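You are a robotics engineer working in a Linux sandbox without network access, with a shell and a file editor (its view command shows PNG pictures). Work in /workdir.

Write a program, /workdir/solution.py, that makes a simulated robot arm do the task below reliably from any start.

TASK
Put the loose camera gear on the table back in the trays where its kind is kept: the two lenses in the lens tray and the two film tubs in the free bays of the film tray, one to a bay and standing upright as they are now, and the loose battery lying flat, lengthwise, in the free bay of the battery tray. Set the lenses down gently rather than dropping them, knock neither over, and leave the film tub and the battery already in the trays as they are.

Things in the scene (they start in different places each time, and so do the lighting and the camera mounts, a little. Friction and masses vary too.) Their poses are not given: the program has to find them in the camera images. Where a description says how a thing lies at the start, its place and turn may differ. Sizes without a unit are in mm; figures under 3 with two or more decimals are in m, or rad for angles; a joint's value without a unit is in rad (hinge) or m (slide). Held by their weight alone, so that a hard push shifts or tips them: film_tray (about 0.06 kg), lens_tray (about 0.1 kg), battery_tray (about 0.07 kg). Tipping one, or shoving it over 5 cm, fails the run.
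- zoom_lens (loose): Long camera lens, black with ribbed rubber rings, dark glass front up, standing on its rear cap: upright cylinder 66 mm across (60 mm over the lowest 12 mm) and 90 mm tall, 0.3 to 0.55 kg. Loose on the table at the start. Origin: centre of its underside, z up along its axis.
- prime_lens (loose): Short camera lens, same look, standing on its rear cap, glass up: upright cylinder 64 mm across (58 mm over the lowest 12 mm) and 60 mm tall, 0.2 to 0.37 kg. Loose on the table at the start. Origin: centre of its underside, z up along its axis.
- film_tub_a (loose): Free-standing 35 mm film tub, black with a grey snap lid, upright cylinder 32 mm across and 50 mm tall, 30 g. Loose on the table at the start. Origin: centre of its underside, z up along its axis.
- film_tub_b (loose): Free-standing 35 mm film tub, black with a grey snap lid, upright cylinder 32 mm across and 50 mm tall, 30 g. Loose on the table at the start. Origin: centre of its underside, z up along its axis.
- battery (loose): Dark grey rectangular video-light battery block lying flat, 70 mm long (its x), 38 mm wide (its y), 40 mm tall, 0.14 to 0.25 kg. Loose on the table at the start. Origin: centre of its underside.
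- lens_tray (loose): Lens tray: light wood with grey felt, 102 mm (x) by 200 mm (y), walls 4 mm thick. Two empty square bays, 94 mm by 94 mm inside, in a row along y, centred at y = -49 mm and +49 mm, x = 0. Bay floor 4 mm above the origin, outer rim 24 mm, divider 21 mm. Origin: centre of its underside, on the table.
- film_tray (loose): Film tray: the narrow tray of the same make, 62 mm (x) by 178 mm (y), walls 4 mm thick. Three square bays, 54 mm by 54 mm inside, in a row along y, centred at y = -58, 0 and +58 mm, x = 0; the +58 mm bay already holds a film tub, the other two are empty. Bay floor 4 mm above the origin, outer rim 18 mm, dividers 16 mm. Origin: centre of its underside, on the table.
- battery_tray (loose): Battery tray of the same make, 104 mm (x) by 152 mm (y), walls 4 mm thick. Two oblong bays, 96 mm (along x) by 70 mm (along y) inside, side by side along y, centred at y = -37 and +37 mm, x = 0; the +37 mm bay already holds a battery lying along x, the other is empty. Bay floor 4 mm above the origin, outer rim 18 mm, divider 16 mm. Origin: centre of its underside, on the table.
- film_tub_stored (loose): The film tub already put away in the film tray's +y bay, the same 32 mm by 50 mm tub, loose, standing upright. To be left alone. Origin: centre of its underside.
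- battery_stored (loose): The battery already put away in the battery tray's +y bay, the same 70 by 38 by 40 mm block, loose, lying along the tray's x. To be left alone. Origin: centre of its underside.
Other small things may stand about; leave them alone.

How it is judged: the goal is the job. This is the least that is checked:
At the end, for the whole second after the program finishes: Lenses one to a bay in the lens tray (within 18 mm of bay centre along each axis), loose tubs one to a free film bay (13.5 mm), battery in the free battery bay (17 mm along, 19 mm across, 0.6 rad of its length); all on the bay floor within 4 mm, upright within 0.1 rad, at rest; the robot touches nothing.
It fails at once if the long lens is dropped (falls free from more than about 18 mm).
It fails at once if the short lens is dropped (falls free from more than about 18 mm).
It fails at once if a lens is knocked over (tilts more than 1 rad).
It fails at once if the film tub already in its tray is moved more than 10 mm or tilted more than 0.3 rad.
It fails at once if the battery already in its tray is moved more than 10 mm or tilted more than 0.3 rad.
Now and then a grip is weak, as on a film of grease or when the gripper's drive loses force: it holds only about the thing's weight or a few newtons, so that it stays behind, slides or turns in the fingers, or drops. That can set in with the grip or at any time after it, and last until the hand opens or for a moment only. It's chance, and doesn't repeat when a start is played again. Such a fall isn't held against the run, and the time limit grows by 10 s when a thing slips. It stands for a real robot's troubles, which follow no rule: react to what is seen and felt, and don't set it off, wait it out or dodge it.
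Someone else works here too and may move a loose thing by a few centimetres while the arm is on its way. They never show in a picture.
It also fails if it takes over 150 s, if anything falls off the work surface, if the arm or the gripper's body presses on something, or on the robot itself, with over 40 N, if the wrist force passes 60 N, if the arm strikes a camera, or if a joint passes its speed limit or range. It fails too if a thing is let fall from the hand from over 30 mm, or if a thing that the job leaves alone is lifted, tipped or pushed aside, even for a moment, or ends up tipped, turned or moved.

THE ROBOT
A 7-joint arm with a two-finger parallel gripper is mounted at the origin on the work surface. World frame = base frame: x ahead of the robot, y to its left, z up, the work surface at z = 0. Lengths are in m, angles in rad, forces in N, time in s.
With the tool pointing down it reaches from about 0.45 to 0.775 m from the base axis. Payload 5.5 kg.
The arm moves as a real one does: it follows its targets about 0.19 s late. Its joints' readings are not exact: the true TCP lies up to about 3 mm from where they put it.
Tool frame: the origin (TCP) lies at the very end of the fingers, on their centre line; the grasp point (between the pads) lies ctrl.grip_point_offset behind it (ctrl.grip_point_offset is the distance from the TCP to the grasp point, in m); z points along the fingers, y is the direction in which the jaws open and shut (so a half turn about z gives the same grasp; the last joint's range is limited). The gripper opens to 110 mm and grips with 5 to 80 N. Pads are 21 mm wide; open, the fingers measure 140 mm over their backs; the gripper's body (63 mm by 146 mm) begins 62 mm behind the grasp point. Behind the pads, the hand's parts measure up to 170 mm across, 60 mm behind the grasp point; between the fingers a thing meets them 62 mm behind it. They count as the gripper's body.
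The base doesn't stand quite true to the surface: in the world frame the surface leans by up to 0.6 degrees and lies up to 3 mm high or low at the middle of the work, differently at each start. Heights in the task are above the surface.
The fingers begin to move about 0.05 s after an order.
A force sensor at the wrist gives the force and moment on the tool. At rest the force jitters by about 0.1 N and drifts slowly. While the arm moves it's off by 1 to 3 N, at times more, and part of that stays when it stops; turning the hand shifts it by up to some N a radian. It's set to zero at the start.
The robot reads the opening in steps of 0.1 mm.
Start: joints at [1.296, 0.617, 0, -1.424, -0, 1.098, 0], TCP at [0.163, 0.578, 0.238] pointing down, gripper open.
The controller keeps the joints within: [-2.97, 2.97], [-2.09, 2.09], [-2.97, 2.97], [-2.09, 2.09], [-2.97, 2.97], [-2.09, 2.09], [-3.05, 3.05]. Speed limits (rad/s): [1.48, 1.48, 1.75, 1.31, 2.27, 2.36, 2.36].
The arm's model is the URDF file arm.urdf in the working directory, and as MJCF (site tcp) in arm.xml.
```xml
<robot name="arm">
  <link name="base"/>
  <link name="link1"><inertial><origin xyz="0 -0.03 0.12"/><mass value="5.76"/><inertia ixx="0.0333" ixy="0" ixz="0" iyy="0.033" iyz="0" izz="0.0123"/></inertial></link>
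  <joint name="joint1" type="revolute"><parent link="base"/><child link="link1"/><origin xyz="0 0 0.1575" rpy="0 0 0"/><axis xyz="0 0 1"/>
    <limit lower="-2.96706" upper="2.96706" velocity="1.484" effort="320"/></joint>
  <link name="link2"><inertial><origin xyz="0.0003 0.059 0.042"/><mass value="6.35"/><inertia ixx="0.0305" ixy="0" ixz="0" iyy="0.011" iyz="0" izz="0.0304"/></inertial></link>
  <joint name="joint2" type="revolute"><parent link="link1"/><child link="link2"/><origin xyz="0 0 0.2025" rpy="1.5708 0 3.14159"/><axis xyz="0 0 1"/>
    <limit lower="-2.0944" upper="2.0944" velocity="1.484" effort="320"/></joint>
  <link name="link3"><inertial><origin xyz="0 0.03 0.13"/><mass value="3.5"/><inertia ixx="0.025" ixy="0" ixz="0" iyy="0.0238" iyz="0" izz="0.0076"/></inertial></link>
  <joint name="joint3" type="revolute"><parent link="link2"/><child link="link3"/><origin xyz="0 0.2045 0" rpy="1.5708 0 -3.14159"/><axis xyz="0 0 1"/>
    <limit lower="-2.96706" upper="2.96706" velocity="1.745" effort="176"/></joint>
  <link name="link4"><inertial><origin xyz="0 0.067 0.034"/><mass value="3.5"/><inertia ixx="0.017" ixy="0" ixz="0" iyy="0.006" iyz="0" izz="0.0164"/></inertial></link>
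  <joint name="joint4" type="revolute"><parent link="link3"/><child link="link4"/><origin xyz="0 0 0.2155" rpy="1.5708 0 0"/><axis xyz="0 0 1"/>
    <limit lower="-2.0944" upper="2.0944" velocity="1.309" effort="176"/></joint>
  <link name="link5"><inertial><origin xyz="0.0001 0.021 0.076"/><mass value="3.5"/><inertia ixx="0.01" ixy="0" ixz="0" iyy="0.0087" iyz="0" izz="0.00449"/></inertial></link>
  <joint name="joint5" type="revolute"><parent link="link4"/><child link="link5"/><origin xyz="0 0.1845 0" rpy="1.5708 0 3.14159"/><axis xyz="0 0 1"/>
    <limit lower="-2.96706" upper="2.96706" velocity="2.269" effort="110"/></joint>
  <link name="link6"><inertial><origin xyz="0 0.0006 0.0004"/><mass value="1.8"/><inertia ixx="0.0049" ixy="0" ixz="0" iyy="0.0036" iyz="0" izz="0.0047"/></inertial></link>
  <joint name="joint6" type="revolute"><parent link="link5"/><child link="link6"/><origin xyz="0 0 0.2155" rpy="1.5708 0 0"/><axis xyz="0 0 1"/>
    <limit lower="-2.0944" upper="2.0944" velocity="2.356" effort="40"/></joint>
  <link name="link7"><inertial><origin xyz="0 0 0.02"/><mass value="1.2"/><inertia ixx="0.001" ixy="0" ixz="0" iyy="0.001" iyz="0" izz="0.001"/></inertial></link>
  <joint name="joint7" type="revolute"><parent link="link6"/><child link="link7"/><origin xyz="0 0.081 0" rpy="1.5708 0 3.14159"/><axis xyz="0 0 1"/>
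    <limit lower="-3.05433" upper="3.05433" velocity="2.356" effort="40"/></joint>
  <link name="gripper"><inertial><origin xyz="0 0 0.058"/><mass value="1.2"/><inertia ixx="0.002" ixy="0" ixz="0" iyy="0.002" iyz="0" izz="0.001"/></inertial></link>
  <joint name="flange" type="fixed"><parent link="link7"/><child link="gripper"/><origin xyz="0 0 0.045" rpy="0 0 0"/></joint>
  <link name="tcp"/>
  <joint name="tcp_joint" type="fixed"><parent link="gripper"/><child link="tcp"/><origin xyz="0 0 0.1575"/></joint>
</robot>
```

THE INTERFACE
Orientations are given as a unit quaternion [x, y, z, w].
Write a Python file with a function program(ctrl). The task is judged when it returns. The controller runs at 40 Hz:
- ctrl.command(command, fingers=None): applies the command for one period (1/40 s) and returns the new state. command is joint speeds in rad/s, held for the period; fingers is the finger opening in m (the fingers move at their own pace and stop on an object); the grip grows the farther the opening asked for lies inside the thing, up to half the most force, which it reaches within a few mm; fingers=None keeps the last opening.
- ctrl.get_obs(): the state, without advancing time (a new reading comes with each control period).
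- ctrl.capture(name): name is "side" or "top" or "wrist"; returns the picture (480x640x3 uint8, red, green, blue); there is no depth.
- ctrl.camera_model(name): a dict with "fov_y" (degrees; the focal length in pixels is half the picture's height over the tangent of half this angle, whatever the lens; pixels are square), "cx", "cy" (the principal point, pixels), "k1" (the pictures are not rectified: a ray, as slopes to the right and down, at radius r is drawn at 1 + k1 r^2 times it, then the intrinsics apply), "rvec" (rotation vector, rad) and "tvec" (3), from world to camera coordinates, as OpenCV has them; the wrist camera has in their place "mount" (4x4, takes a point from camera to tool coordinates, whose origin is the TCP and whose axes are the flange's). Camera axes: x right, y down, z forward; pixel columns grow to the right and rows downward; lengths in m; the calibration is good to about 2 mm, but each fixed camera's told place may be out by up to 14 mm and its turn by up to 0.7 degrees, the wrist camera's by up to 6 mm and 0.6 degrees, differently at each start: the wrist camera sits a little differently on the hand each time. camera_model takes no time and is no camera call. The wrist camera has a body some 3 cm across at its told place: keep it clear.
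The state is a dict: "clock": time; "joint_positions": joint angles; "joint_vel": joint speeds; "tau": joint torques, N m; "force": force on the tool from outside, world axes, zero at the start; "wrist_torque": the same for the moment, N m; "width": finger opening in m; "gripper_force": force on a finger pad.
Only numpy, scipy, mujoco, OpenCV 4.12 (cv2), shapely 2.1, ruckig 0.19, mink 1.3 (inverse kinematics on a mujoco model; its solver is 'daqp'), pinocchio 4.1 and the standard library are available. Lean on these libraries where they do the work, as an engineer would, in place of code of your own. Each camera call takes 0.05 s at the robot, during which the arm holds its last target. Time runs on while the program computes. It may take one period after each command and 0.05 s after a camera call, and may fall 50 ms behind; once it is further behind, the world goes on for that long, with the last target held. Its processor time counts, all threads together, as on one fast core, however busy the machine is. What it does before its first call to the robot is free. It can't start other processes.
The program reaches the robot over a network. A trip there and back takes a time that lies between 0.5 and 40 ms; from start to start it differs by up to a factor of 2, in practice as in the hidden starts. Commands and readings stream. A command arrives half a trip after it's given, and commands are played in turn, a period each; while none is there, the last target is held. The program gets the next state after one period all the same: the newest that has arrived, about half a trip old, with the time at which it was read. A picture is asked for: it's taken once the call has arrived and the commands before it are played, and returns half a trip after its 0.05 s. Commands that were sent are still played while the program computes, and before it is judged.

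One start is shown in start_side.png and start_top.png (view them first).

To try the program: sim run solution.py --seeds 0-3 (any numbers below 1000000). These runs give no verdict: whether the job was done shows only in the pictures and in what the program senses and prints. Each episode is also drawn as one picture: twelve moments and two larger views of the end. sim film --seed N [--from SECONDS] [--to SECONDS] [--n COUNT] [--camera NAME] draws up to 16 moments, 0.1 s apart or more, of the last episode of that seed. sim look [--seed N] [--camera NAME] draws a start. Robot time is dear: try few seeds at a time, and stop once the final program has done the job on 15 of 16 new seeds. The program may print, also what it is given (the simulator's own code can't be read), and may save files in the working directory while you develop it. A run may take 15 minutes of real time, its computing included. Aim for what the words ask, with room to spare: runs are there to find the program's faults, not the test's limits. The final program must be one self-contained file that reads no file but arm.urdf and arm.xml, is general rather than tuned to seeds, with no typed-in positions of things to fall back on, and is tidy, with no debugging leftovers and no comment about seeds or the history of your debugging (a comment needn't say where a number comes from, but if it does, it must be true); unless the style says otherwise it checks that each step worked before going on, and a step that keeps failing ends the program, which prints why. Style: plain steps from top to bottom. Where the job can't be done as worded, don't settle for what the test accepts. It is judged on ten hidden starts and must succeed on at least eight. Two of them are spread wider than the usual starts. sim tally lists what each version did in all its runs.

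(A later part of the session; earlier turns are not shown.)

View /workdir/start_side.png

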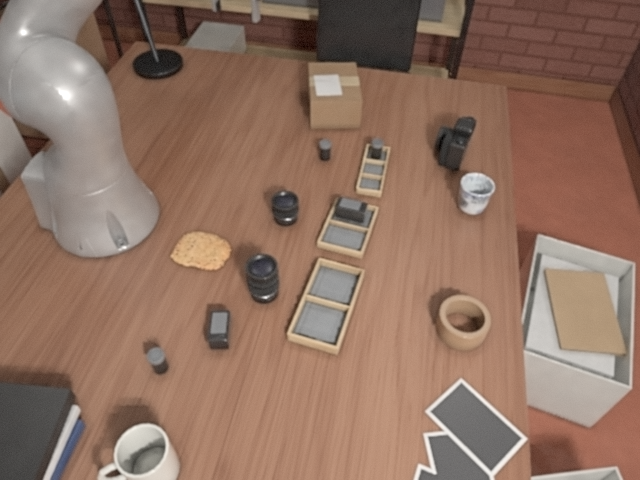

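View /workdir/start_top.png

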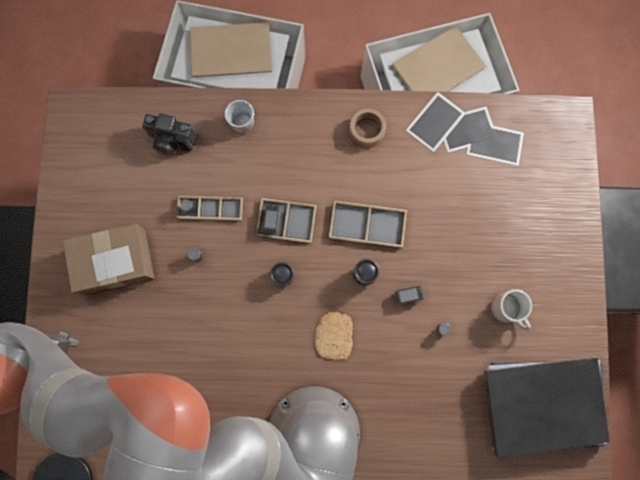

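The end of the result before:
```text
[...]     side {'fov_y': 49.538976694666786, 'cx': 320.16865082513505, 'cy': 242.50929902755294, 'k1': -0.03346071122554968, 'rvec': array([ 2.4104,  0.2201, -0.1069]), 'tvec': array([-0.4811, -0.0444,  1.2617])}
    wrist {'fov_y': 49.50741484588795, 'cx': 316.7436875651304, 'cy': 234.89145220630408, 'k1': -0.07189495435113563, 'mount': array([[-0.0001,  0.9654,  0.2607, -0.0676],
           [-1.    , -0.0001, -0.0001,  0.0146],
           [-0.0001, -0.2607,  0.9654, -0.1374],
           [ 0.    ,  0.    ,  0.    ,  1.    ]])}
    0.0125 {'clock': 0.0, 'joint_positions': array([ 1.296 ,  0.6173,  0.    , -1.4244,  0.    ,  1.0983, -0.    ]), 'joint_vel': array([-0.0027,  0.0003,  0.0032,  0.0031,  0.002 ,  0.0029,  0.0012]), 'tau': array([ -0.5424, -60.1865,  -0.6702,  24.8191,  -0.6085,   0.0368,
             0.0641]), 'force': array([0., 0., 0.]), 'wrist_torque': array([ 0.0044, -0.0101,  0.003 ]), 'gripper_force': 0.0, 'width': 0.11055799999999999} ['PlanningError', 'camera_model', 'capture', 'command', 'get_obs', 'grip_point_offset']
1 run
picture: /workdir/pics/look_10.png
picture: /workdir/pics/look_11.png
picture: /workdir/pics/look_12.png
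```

```bash
cd /workdir; cat > dev/p1.py <<'E'
import numpy as np, mujoco, mink, pickle, time, ruckig
from scipy.spatial.transform import Rotation as Rot
DT=1/40
def down(yaw): return Rot.from_euler('z',yaw).as_matrix()@np.diag([-1.,1,-1])
def program(ctrl):
    m=mujoco.MjModel.from_xml_path('arm.xml'); cfg=mink.Configuration(m)
    task=mink.FrameTask('tcp','site',1.0,0.5); post=mink.PostureTask(m,cost=np.array([0,0,.05,0,.05,0,0])+1e-4); post.set_target(np.zeros(7))
    def fk(q):
        cfg.update(q); return cfg.get_transform_frame_to_world('tcp','site').as_matrix()
    def ik(q,p,yaw):
        cfg.update(q); task.set_target(mink.SE3.from_rotation_and_translation(mink.SO3.from_matrix(down(yaw)),np.array(p)))
        for _ in range(2): cfg.integrate_inplace(mink.solve_ik(cfg,[task,post],1.0,'daqp',1e-8),1.0)
        return cfg.q.copy()
    o=ctrl.get_obs(); q=o['joint_positions'].copy(); T=fk(q); print(T.round(3))
    s=np.array([np.hypot(*T[:2,3]),np.arctan2(T[1,3],T[0,3]),T[2,3],0.])
    D={'cam':{n:ctrl.camera_model(n) for n in('top','side','wrist')},'top':ctrl.capture('top'),'side':ctrl.capture('side'),'views':[],'log':[]}
    for goal in [(.55,.6,.26,0),(.6,.45,.26,1.57),(.62,.0,.26,1.57),(.6,-.45,.26,1.57),(.55,-.6,.26,0),(.6,-.4,.26,-1.57),(.62,0,.26,-1.57),(.6,.4,.26,-1.57),(.5,.2,.15,0),(.5,-.3,.15,0)]:
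        inp=ruckig.InputParameter(4); inp.current_position=s; inp.target_position=goal
        inp.max_velocity=[.4,.9,.4,1.8]; inp.max_acceleration=[1.2,2,1.2,5]; inp.max_jerk=[8,15,8,40]
        tr=ruckig.Trajectory(4); ruckig.Ruckig(4).calculate(inp,tr)
        t0=time.process_time()
        for t in np.arange(DT,tr.duration+0.6,DT):
            s=np.array(tr.at_time(min(t,tr.duration))[0])
            qn=ik(q,[s[0]*np.cos(s[1]),s[0]*np.sin(s[1]),s[2]],s[1]+s[3])
            o=ctrl.command((qn-q)/DT); q=qn; D['log'].append((q,o))
        D['views'].append((ctrl.capture('wrist'),fk(o['joint_positions']),ctrl.capture('side')))
        print(round(o['clock'],2),(q-o['joint_positions']).round(4),o['force'].round(2),round(time.process_time()-t0,3))
    pickle.dump(D,open('data/s_%d.pkl'%(int(D['top'].sum())%100000),'wb'))
E
python - <<'E'
import mujoco,numpy as np
m=mujoco.MjModel.from_xml_path('/workdir/arm.xml');d=mujoco.MjData(m);d.qpos[:]=[0,.617,0,-1.424,0,1.098,0];mujoco.mj_forward(m,d);print(d.site_xmat.reshape(3,3).round(2))
E
```

```text
[[-1.  0.  0.]
 [ 0.  1.  0.]
 [-0.  0. -1.]]
```

```bash
cd /workdir; sim run dev/p1.py --seeds 7; ls data; cat > dev/mont.py <<'E'
import cv2,numpy as np
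def mont(I,fn,c=3,rgb=True):
    I=list(I)
    while len(I)%c: I.append(np.zeros_like(I[0]))
    M=np.vstack([np.hstack(I[k:k+c]) for k in range(0,len(I),c)])
    cv2.imwrite(fn,M[...,::-1] if rgb and M.ndim==3 else M)
E
python -c "
import pickle,glob,sys;sys.path.insert(0,'dev');from mont import *
D=pickle.load(open(glob.glob('data/s_*')[0],'rb'))
mont([v[0] for v in D['views']]+[D['views'][8][2],D['views'][9][2]],'m.png')"
```

View /workdir/m.png

```text
seed 7: ran (20.69 s)
  peaks (forces smoothed over 0.04 s; joint_speed as a share of its limit): {'wrist_N': 2.79, 'joint_speed': 0.76}
  printed:
    [[-0.271 -0.962  0.     0.163]
     [-0.962  0.271  0.002  0.578]
     [-0.002  0.    -1.     0.238]
     [ 0.     0.     0.     1.   ]]
    2.07 [-0.0001 -0.      0.     -0.      0.     -0.      0.    ] [ 0.09 -0.68 -0.03] 0.101
    4.14 [-0.      0.      0.      0.      0.      0.     -0.0002] [-0.75  0.58 -0.04] 0.109
    5.93 [-0.0001  0.      0.      0.      0.      0.     -0.    ] [-0.36  0.23 -0.02] 0.112
    7.72 [-0.0001 -0.     -0.     -0.      0.     -0.      0.    ] [ 0.08 -0.01 -0.15] 0.103
    9.79 [-0.     -0.      0.     -0.0001  0.     -0.      0.0002] [-0.79 -1.57 -0.07] 0.124
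    11.87 [ 0.      0.     -0.      0.      0.      0.      0.0002] [-2.2  -1.12 -0.07] 0.124
    13.62 [ 0.0001  0.     -0.      0.      0.      0.     -0.    ] [-1.8  -1.45 -0.01] 0.076
    15.36 [ 0.0001 -0.     -0.     -0.      0.     -0.     -0.    ] [-1.37 -1.67 -0.12] 0.073
    17.43 [-0.      0.      0.     -0.0001  0.     -0.0001 -0.0002] [-0.09 -1.23 -0.03] 0.079
    19.27 [-0.0001  0.      0.     -0.      0.     -0.     -0.    ] [-0.58 -1.67 -0.17] 0.066
seed 7 drawn, picture: /workdir/pics/film_2_7.png
1 run
s_35099.pkl
```

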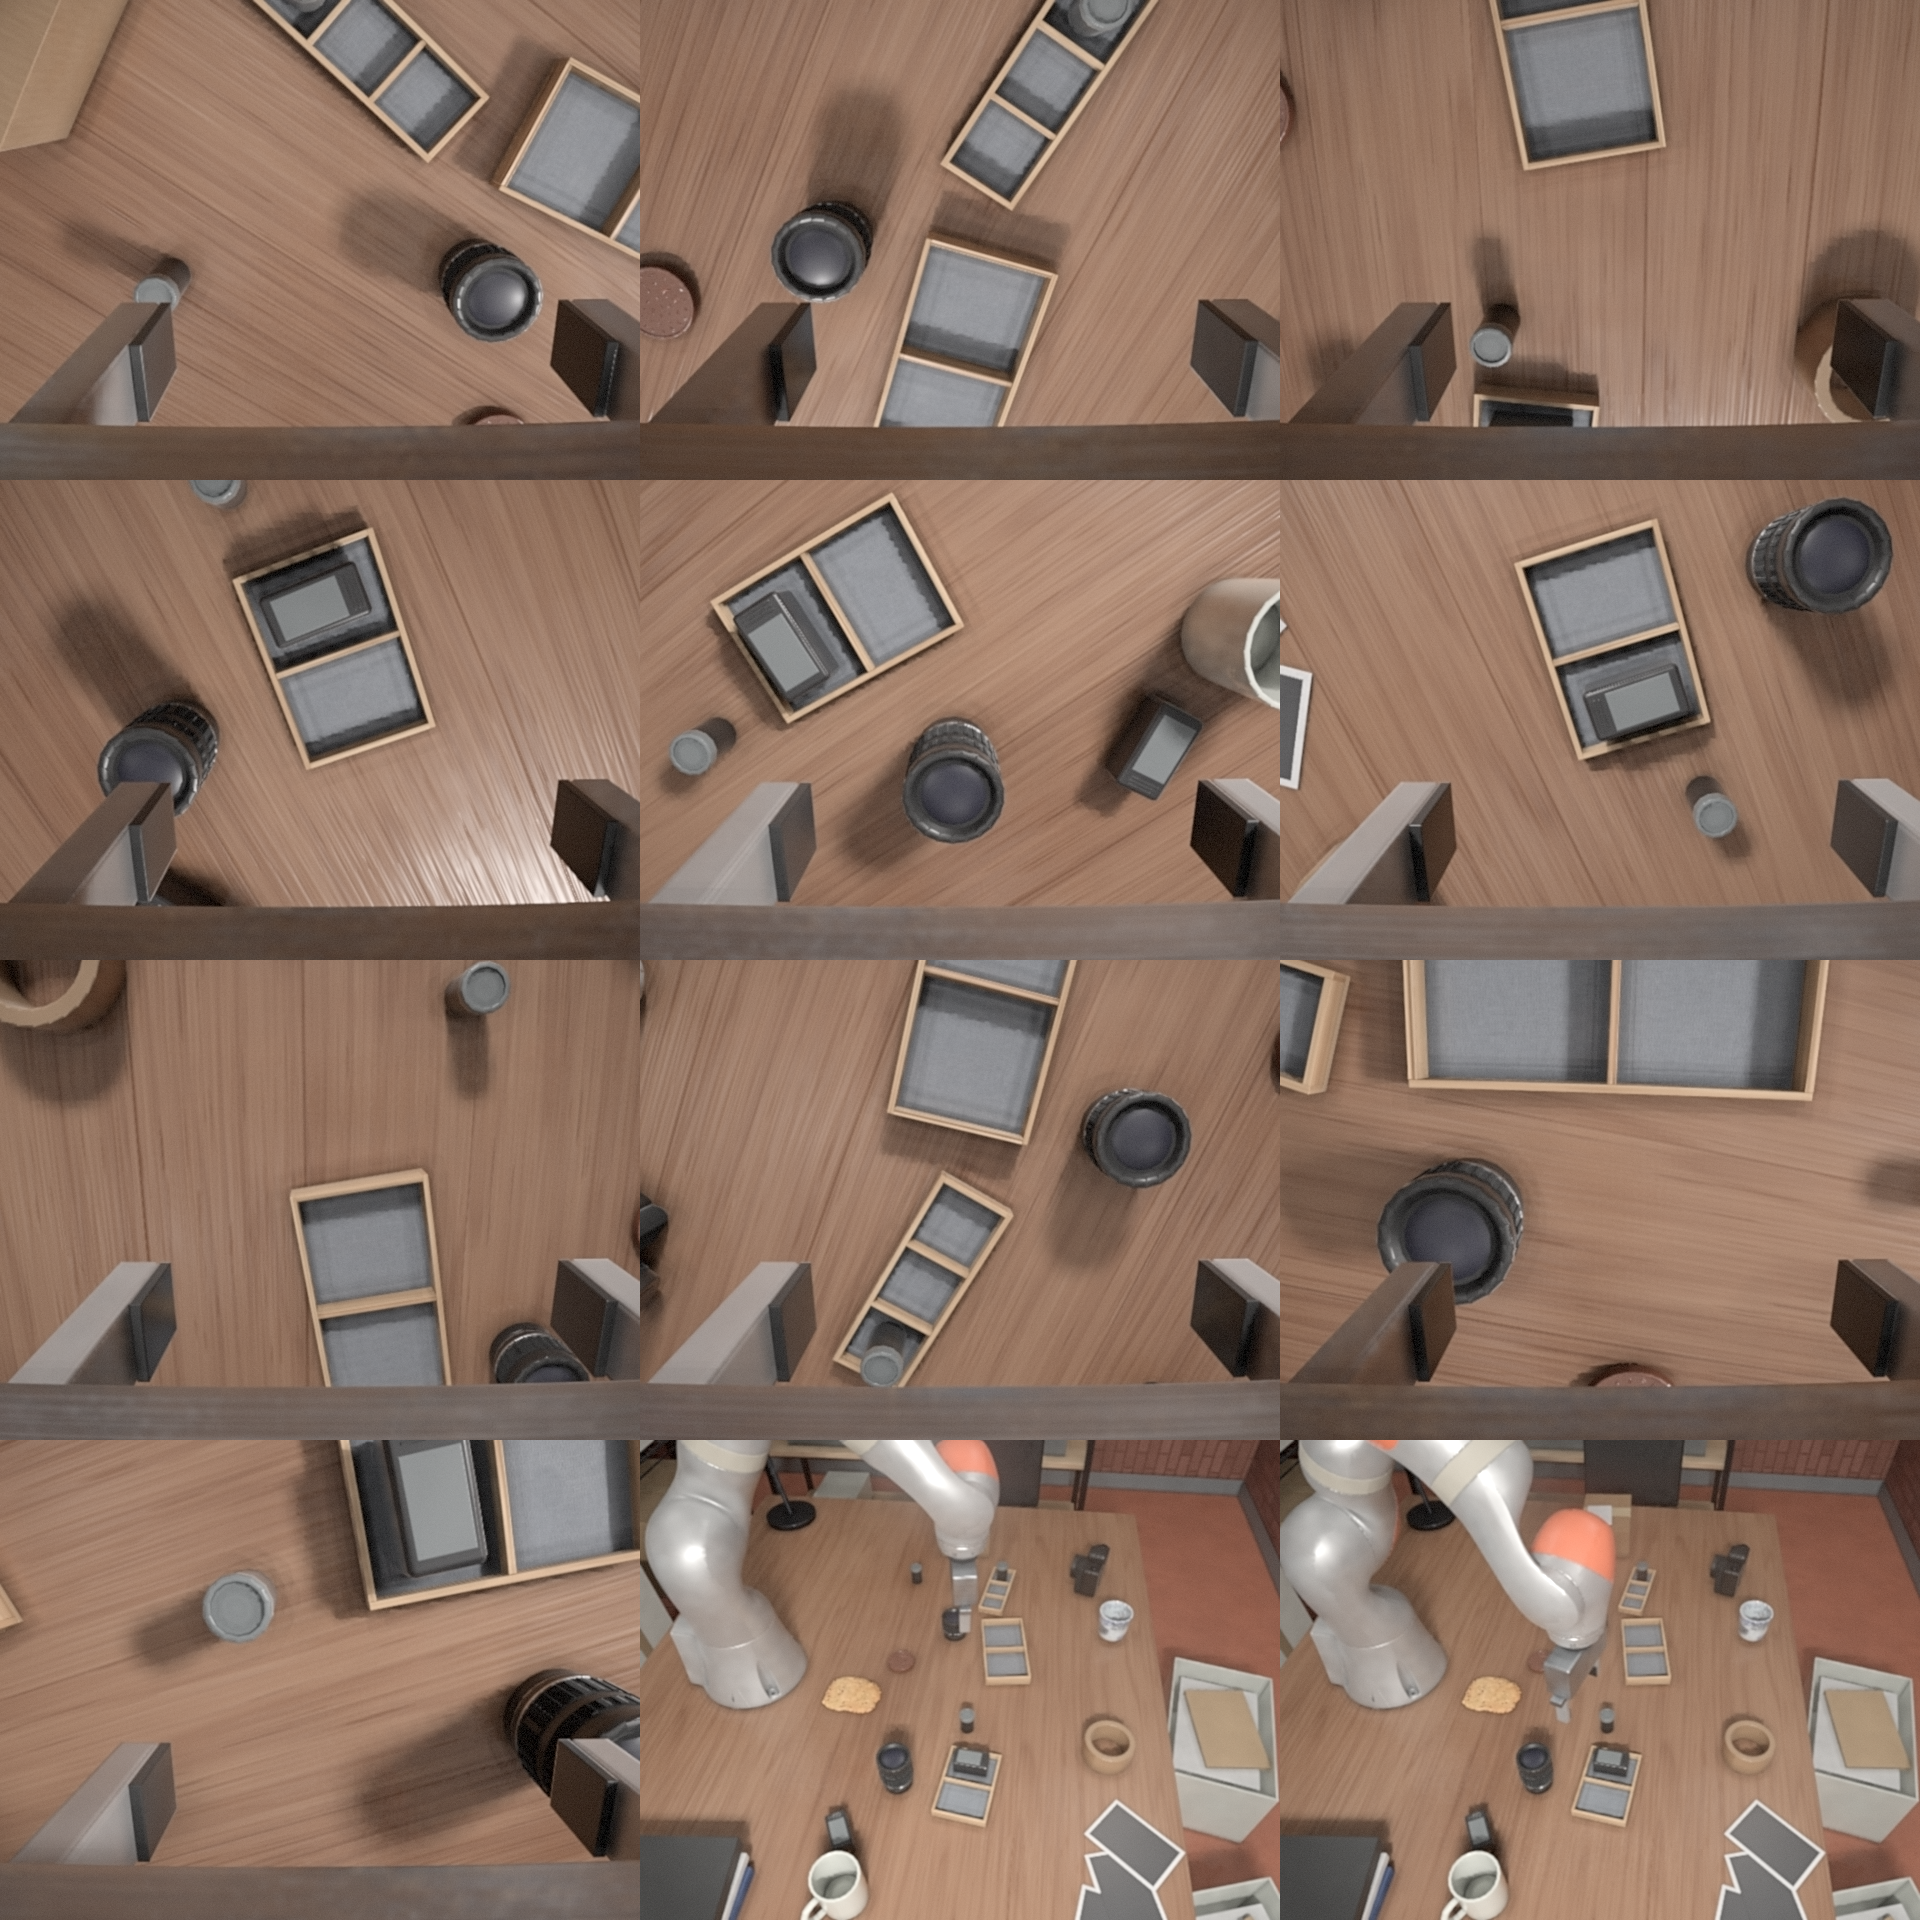

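```bash
cd /workdir; sim run dev/p1.py --seeds 3 >/dev/null; sim run dev/p1.py --seeds 5 > /dev/null; ls -tr data; python -c "
import pickle,glob,sys;sys.path.insert(0,'dev');from mont import *
import os
F=sorted(glob.glob('data/s_*'),key=os.path.getmtime)
D=[pickle.load(open(f,'rb')) for f in F]
for d in D: print(d['cam'])
def f(im):
    x=cv2.GaussianBlur(im.astype(np.float32),(0,0),1.0)+4
    s=np.log(x[...,0]/x[...,2]); h=(x[...,1]-x[...,2])/np.maximum(x[...,0]-x[...,2],8)
    c=lambda a:cv2.applyColorMap(np.clip(a*255,0,255).astype(np.uint8),cv2.COLORMAP_JET)[...,::-1]
    return [im,c(s/0.8),c(h)]
mont(f(D[0]['top'])+f(D[2]['top'])+f(D[0]['views'][3][0])+f(D[1]['views'][0][0]),'m.png')
q=np.array([l[0] for l in D[0]['log']]);o=np.array([l[1]['joint_positions'] for l in D[0]['log']]);F=np.array([l[1]['force'] for l in D[0]['log']])
np.set_printoptions(precision=4,suppress=True)
print(np.c_[q[50:82,0],o[50:82,0],F[50:82]]); print(F[::12,2].round(1))
"
```

View /workdir/m.png

```text
s_35099.pkl
s_76067.pkl
s_74546.pkl
{'top': {'fov_y': 43.273496948777094, 'cx': 319.98713384720725, 'cy': 239.7633216999373, 'k1': -0.10031651179661075, 'rvec': array([ 2.15170264, -2.08609811,  0.17181926]), 'tvec': array([-0.01182595,  0.51429236,  1.56788516])}, 'side': {'fov_y': 49.538976694666786, 'cx': 320.16865082513505, 'cy': 242.50929902755294, 'k1': -0.03346071122554968, 'rvec': array([ 2.41290003,  0.16507452, -0.08294831]), 'tvec': array([-0.4855596 , -0.02748435,  1.24345108])}, 'wrist': {'fov_y': 49.50741484588795, 'cx': 316.7436875651304, 'cy': 234.89145220630408, 'k1': -0.07189495435113563, 'mount': array([[-1.05193494e-04,  9.65411085e-01,  2.60732478e-01,
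        -6.76180524e-02],
       [-9.99999992e-01, -8.50729863e-05, -8.84549912e-05,
         1.45748517e-02],
       [-6.32141385e-05, -2.60732486e-01,  9.65411087e-01,
        -1.37382998e-01],
       [ 0.00000000e+00,  0.00000000e+00,  0.00000000e+00,
         1.00000000e+00]])}}
{'top': {'fov_y': 43.273496948777094, 'cx': 319.98713384720725, 'cy': 239.7633216999373, 'k1': -0.10031651179661075, 'rvec': array([ 2.16615761, -2.1358056 ,  0.1406357 ]), 'tvec': array([-0.03344297,  0.48455724,  1.60994572])}, 'side': {'fov_y': 49.538976694666786, 'cx': 320.16865082513505, 'cy': 242.50929902755294, 'k1': -0.03346071122554968, 'rvec': array([ 2.41801613,  0.24308664, -0.06251989]), 'tvec': array([-0.49824343, -0.05750951,  1.23435213])}, 'wrist': {'fov_y': 49.50741484588795, 'cx': 316.7436875651304, 'cy': 234.89145220630408, 'k1': -0.07189495435113563, 'mount': array([[-1.05193494e-04,  9.65411085e-01,  2.60732478e-01,
        -6.76213180e-02],
       [-9.99999992e-01, -8.50729863e-05, -8.84549912e-05,
         1.45811447e-02],
       [-6.32141385e-05, -2.60732486e-01,  9.65411087e-01,
        -1.37383153e-01],
       [ 0.00000000e+00,  0.00000000e+00,  0.00000000e+00,
         1.00000000e+00]])}}
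{'top': {'fov_y': 43.273496948777094, 'cx': 319.98713384720725, 'cy': 239.7633216999373, 'k1': -0.10031651179661075, 'rvec': array([ 2.12943895, -2.15643509,  0.15448907]), 'tvec': array([-0.01740401,  0.49886069,  1.59747548])}, 'side': {'fov_y': 49.538976694666786, 'cx': 320.16865082513505, 'cy': 242.50929902755294, 'k1': -0.03346071122554968, 'rvec': array([ 2.39835173,  0.21098805, -0.09072056]), 'tvec': array([-0.47546291, -0.021765  ,  1.2705961 ])}, 'wrist': {'fov_y': 49.50741484588795, 'cx': 316.7436875651304, 'cy': 234.89145220630408, 'k1': -0.07189495435113563, 'mount': array([[-1.05193494e-04,  9.65411085e-01,  2.60732478e-01,
        -6.76240427e-02],
       [-9.99999992e-01, -8.50729863e-05, -8.84549912e-05,
         1.45878843e-02],
       [-6.32141385e-05, -2.60732486e-01,  9.65411087e-01,
        -1.37375912e-01],
       [ 0.00000000e+00,  0.00000000e+00,  0.00000000e+00,
         1.00000000e+00]])}}
[[ 0.6014  0.6548  1.3572 -3.3264 -1.855 ]
 [ 0.6005  0.6454  1.7017 -4.0193 -1.9981]
 [ 0.6001  0.6371  3.24   -2.9035  0.0054]
 [ 0.6     0.63    2.1551 -1.6428  0.4799]
 [ 0.6     0.624   1.7026 -2.3848  0.6977]
 [ 0.6     0.619   1.6311 -2.4343  1.4086]
 [ 0.6     0.615   0.5802 -3.83    0.9141]
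 [ 0.6     0.6118  0.9734 -3.7749  0.6097]
 [ 0.6     0.6092  0.5705 -2.7825  0.439 ]
 [ 0.6     0.6072 -0.1756 -1.7317  0.3406]
 [ 0.6     0.6056 -0.5444 -1.2837  0.2741]
 [ 0.6     0.6043 -0.6567 -1.7852  0.5872]
 [ 0.6     0.6034  0.0762 -1.1984  0.0522]
 [ 0.6     0.6026 -0.0503 -1.384   0.4067]
 [ 0.6     0.602  -0.0335 -1.3177  0.7478]
 [ 0.6     0.6016  0.3672 -1.6799  0.3091]
 [ 0.6     0.6012  0.2479 -1.7079  0.3916]
 [ 0.6     0.6009  0.0535 -1.1471  0.3637]
 [ 0.6     0.6007 -0.0804 -1.0363 -0.014 ]
 [ 0.6     0.6006 -0.1846 -0.8005 -0.1016]
 [ 0.6     0.6004  0.205  -0.5589 -0.3092]
 [ 0.6     0.6003  0.0989 -0.5624 -0.3687]
 [ 0.6     0.6003  0.2621 -0.5238 -0.2727]
 [ 0.6     0.6002  0.3115 -0.5088 -0.3081]
 [ 0.6     0.6002  0.2105 -0.5127 -0.29  ]
 [ 0.6     0.6001  0.2702 -0.7063 -0.0761]
 [ 0.6     0.6001  0.244  -0.5321 -0.26  ]
 [ 0.6     0.6001  0.0861 -0.6782 -0.0256]
 [ 0.6     0.6    -0.0506 -0.5621 -0.1049]
 [ 0.5997  0.6    -0.0811 -0.6533 -0.1087]
 [ 0.5989  0.6    -0.0843 -0.5418 -0.1159]
 [ 0.5975  0.6    -0.1108 -0.4611 -0.2169]]
[-0.1 -0.2 -1.1 -1.2  0.2  0.3 -0.3 -0.2  0.2 -0.5  0.3 -0.3 -0.1 -0.2
 -0.2 -1.2  0.1 -0.4  0.2  0.1  0.8  1.5  0.7 -0.5  0.1 -0.3 -0.7 -1.7
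 -0.1  0.1  0.1  0.  -1.2  2.9 -1.2  1.  -0.2 -0.  -0.  -1.  -0.1  0.
 -0.1 -0.2  1.  -1.9 -0.5  0.4 -0.1  0.2  0.5  0.4  0.2 -0.5  0.2 -0.2
  2.6 -0.5 -1.5  0.5 -0.3]
```

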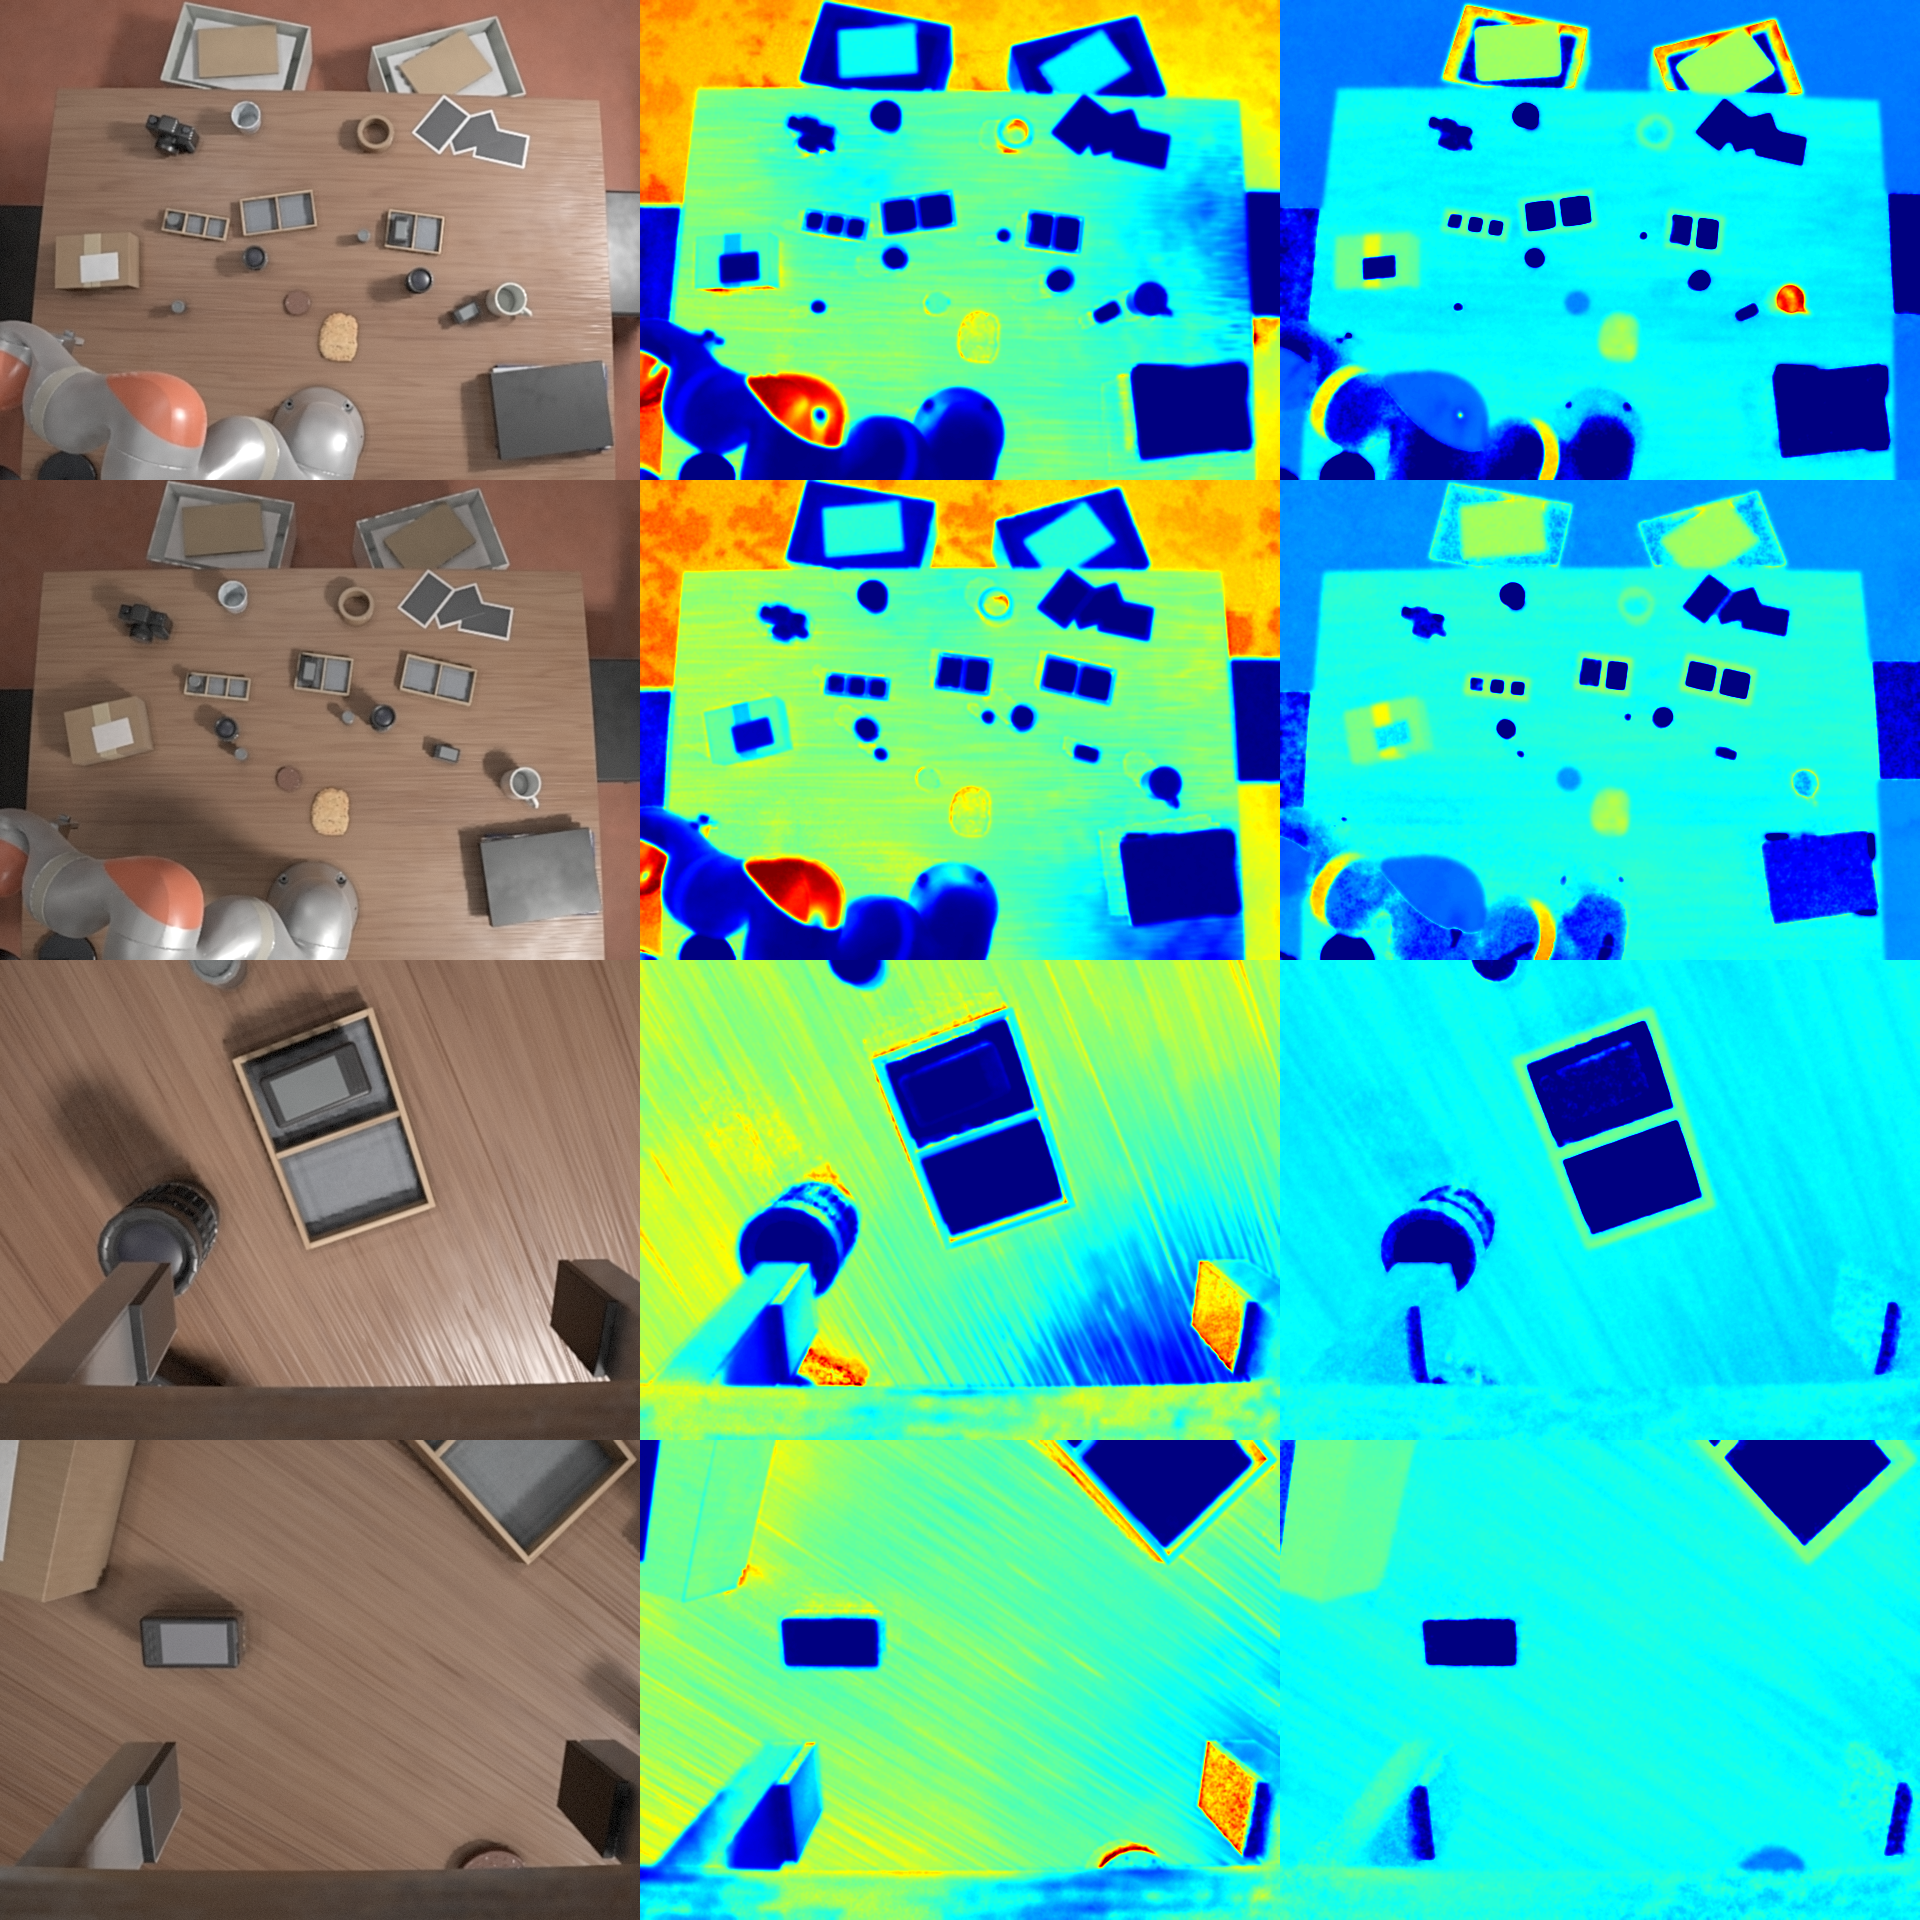

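```bash
cd /workdir; mkdir -p data/top; for s in $(seq 100 139); do f=$(sim look --seed $s --camera top | awk '{print $2}'); mv $f data/top/$s.png; done; python -c "
import glob,sys;sys.path.insert(0,'dev');from mont import *
I=[cv2.imread(f)[60:380,20:620] for f in sorted(glob.glob('data/top/*'))]
mont([cv2.resize(i,None,fx=.66,fy=.66,interpolation=cv2.INTER_AREA) for i in I],'m.png',5,False)
import pickle
D=pickle.load(open('data/s_35099.pkl','rb'))
cv2.imwrite('m2.png',np.hstack([cv2.resize(D['side'][...,::-1],None,fx=2,fy=2,interpolation=cv2.INTER_CUBIC),cv2.resize(D['views'][9][2][150:310,210:370,::-1],None,fx=6,fy=6,interpolation=cv2.INTER_CUBIC)]))
"
```

View /workdir/m.png

View /workdir/m2.png

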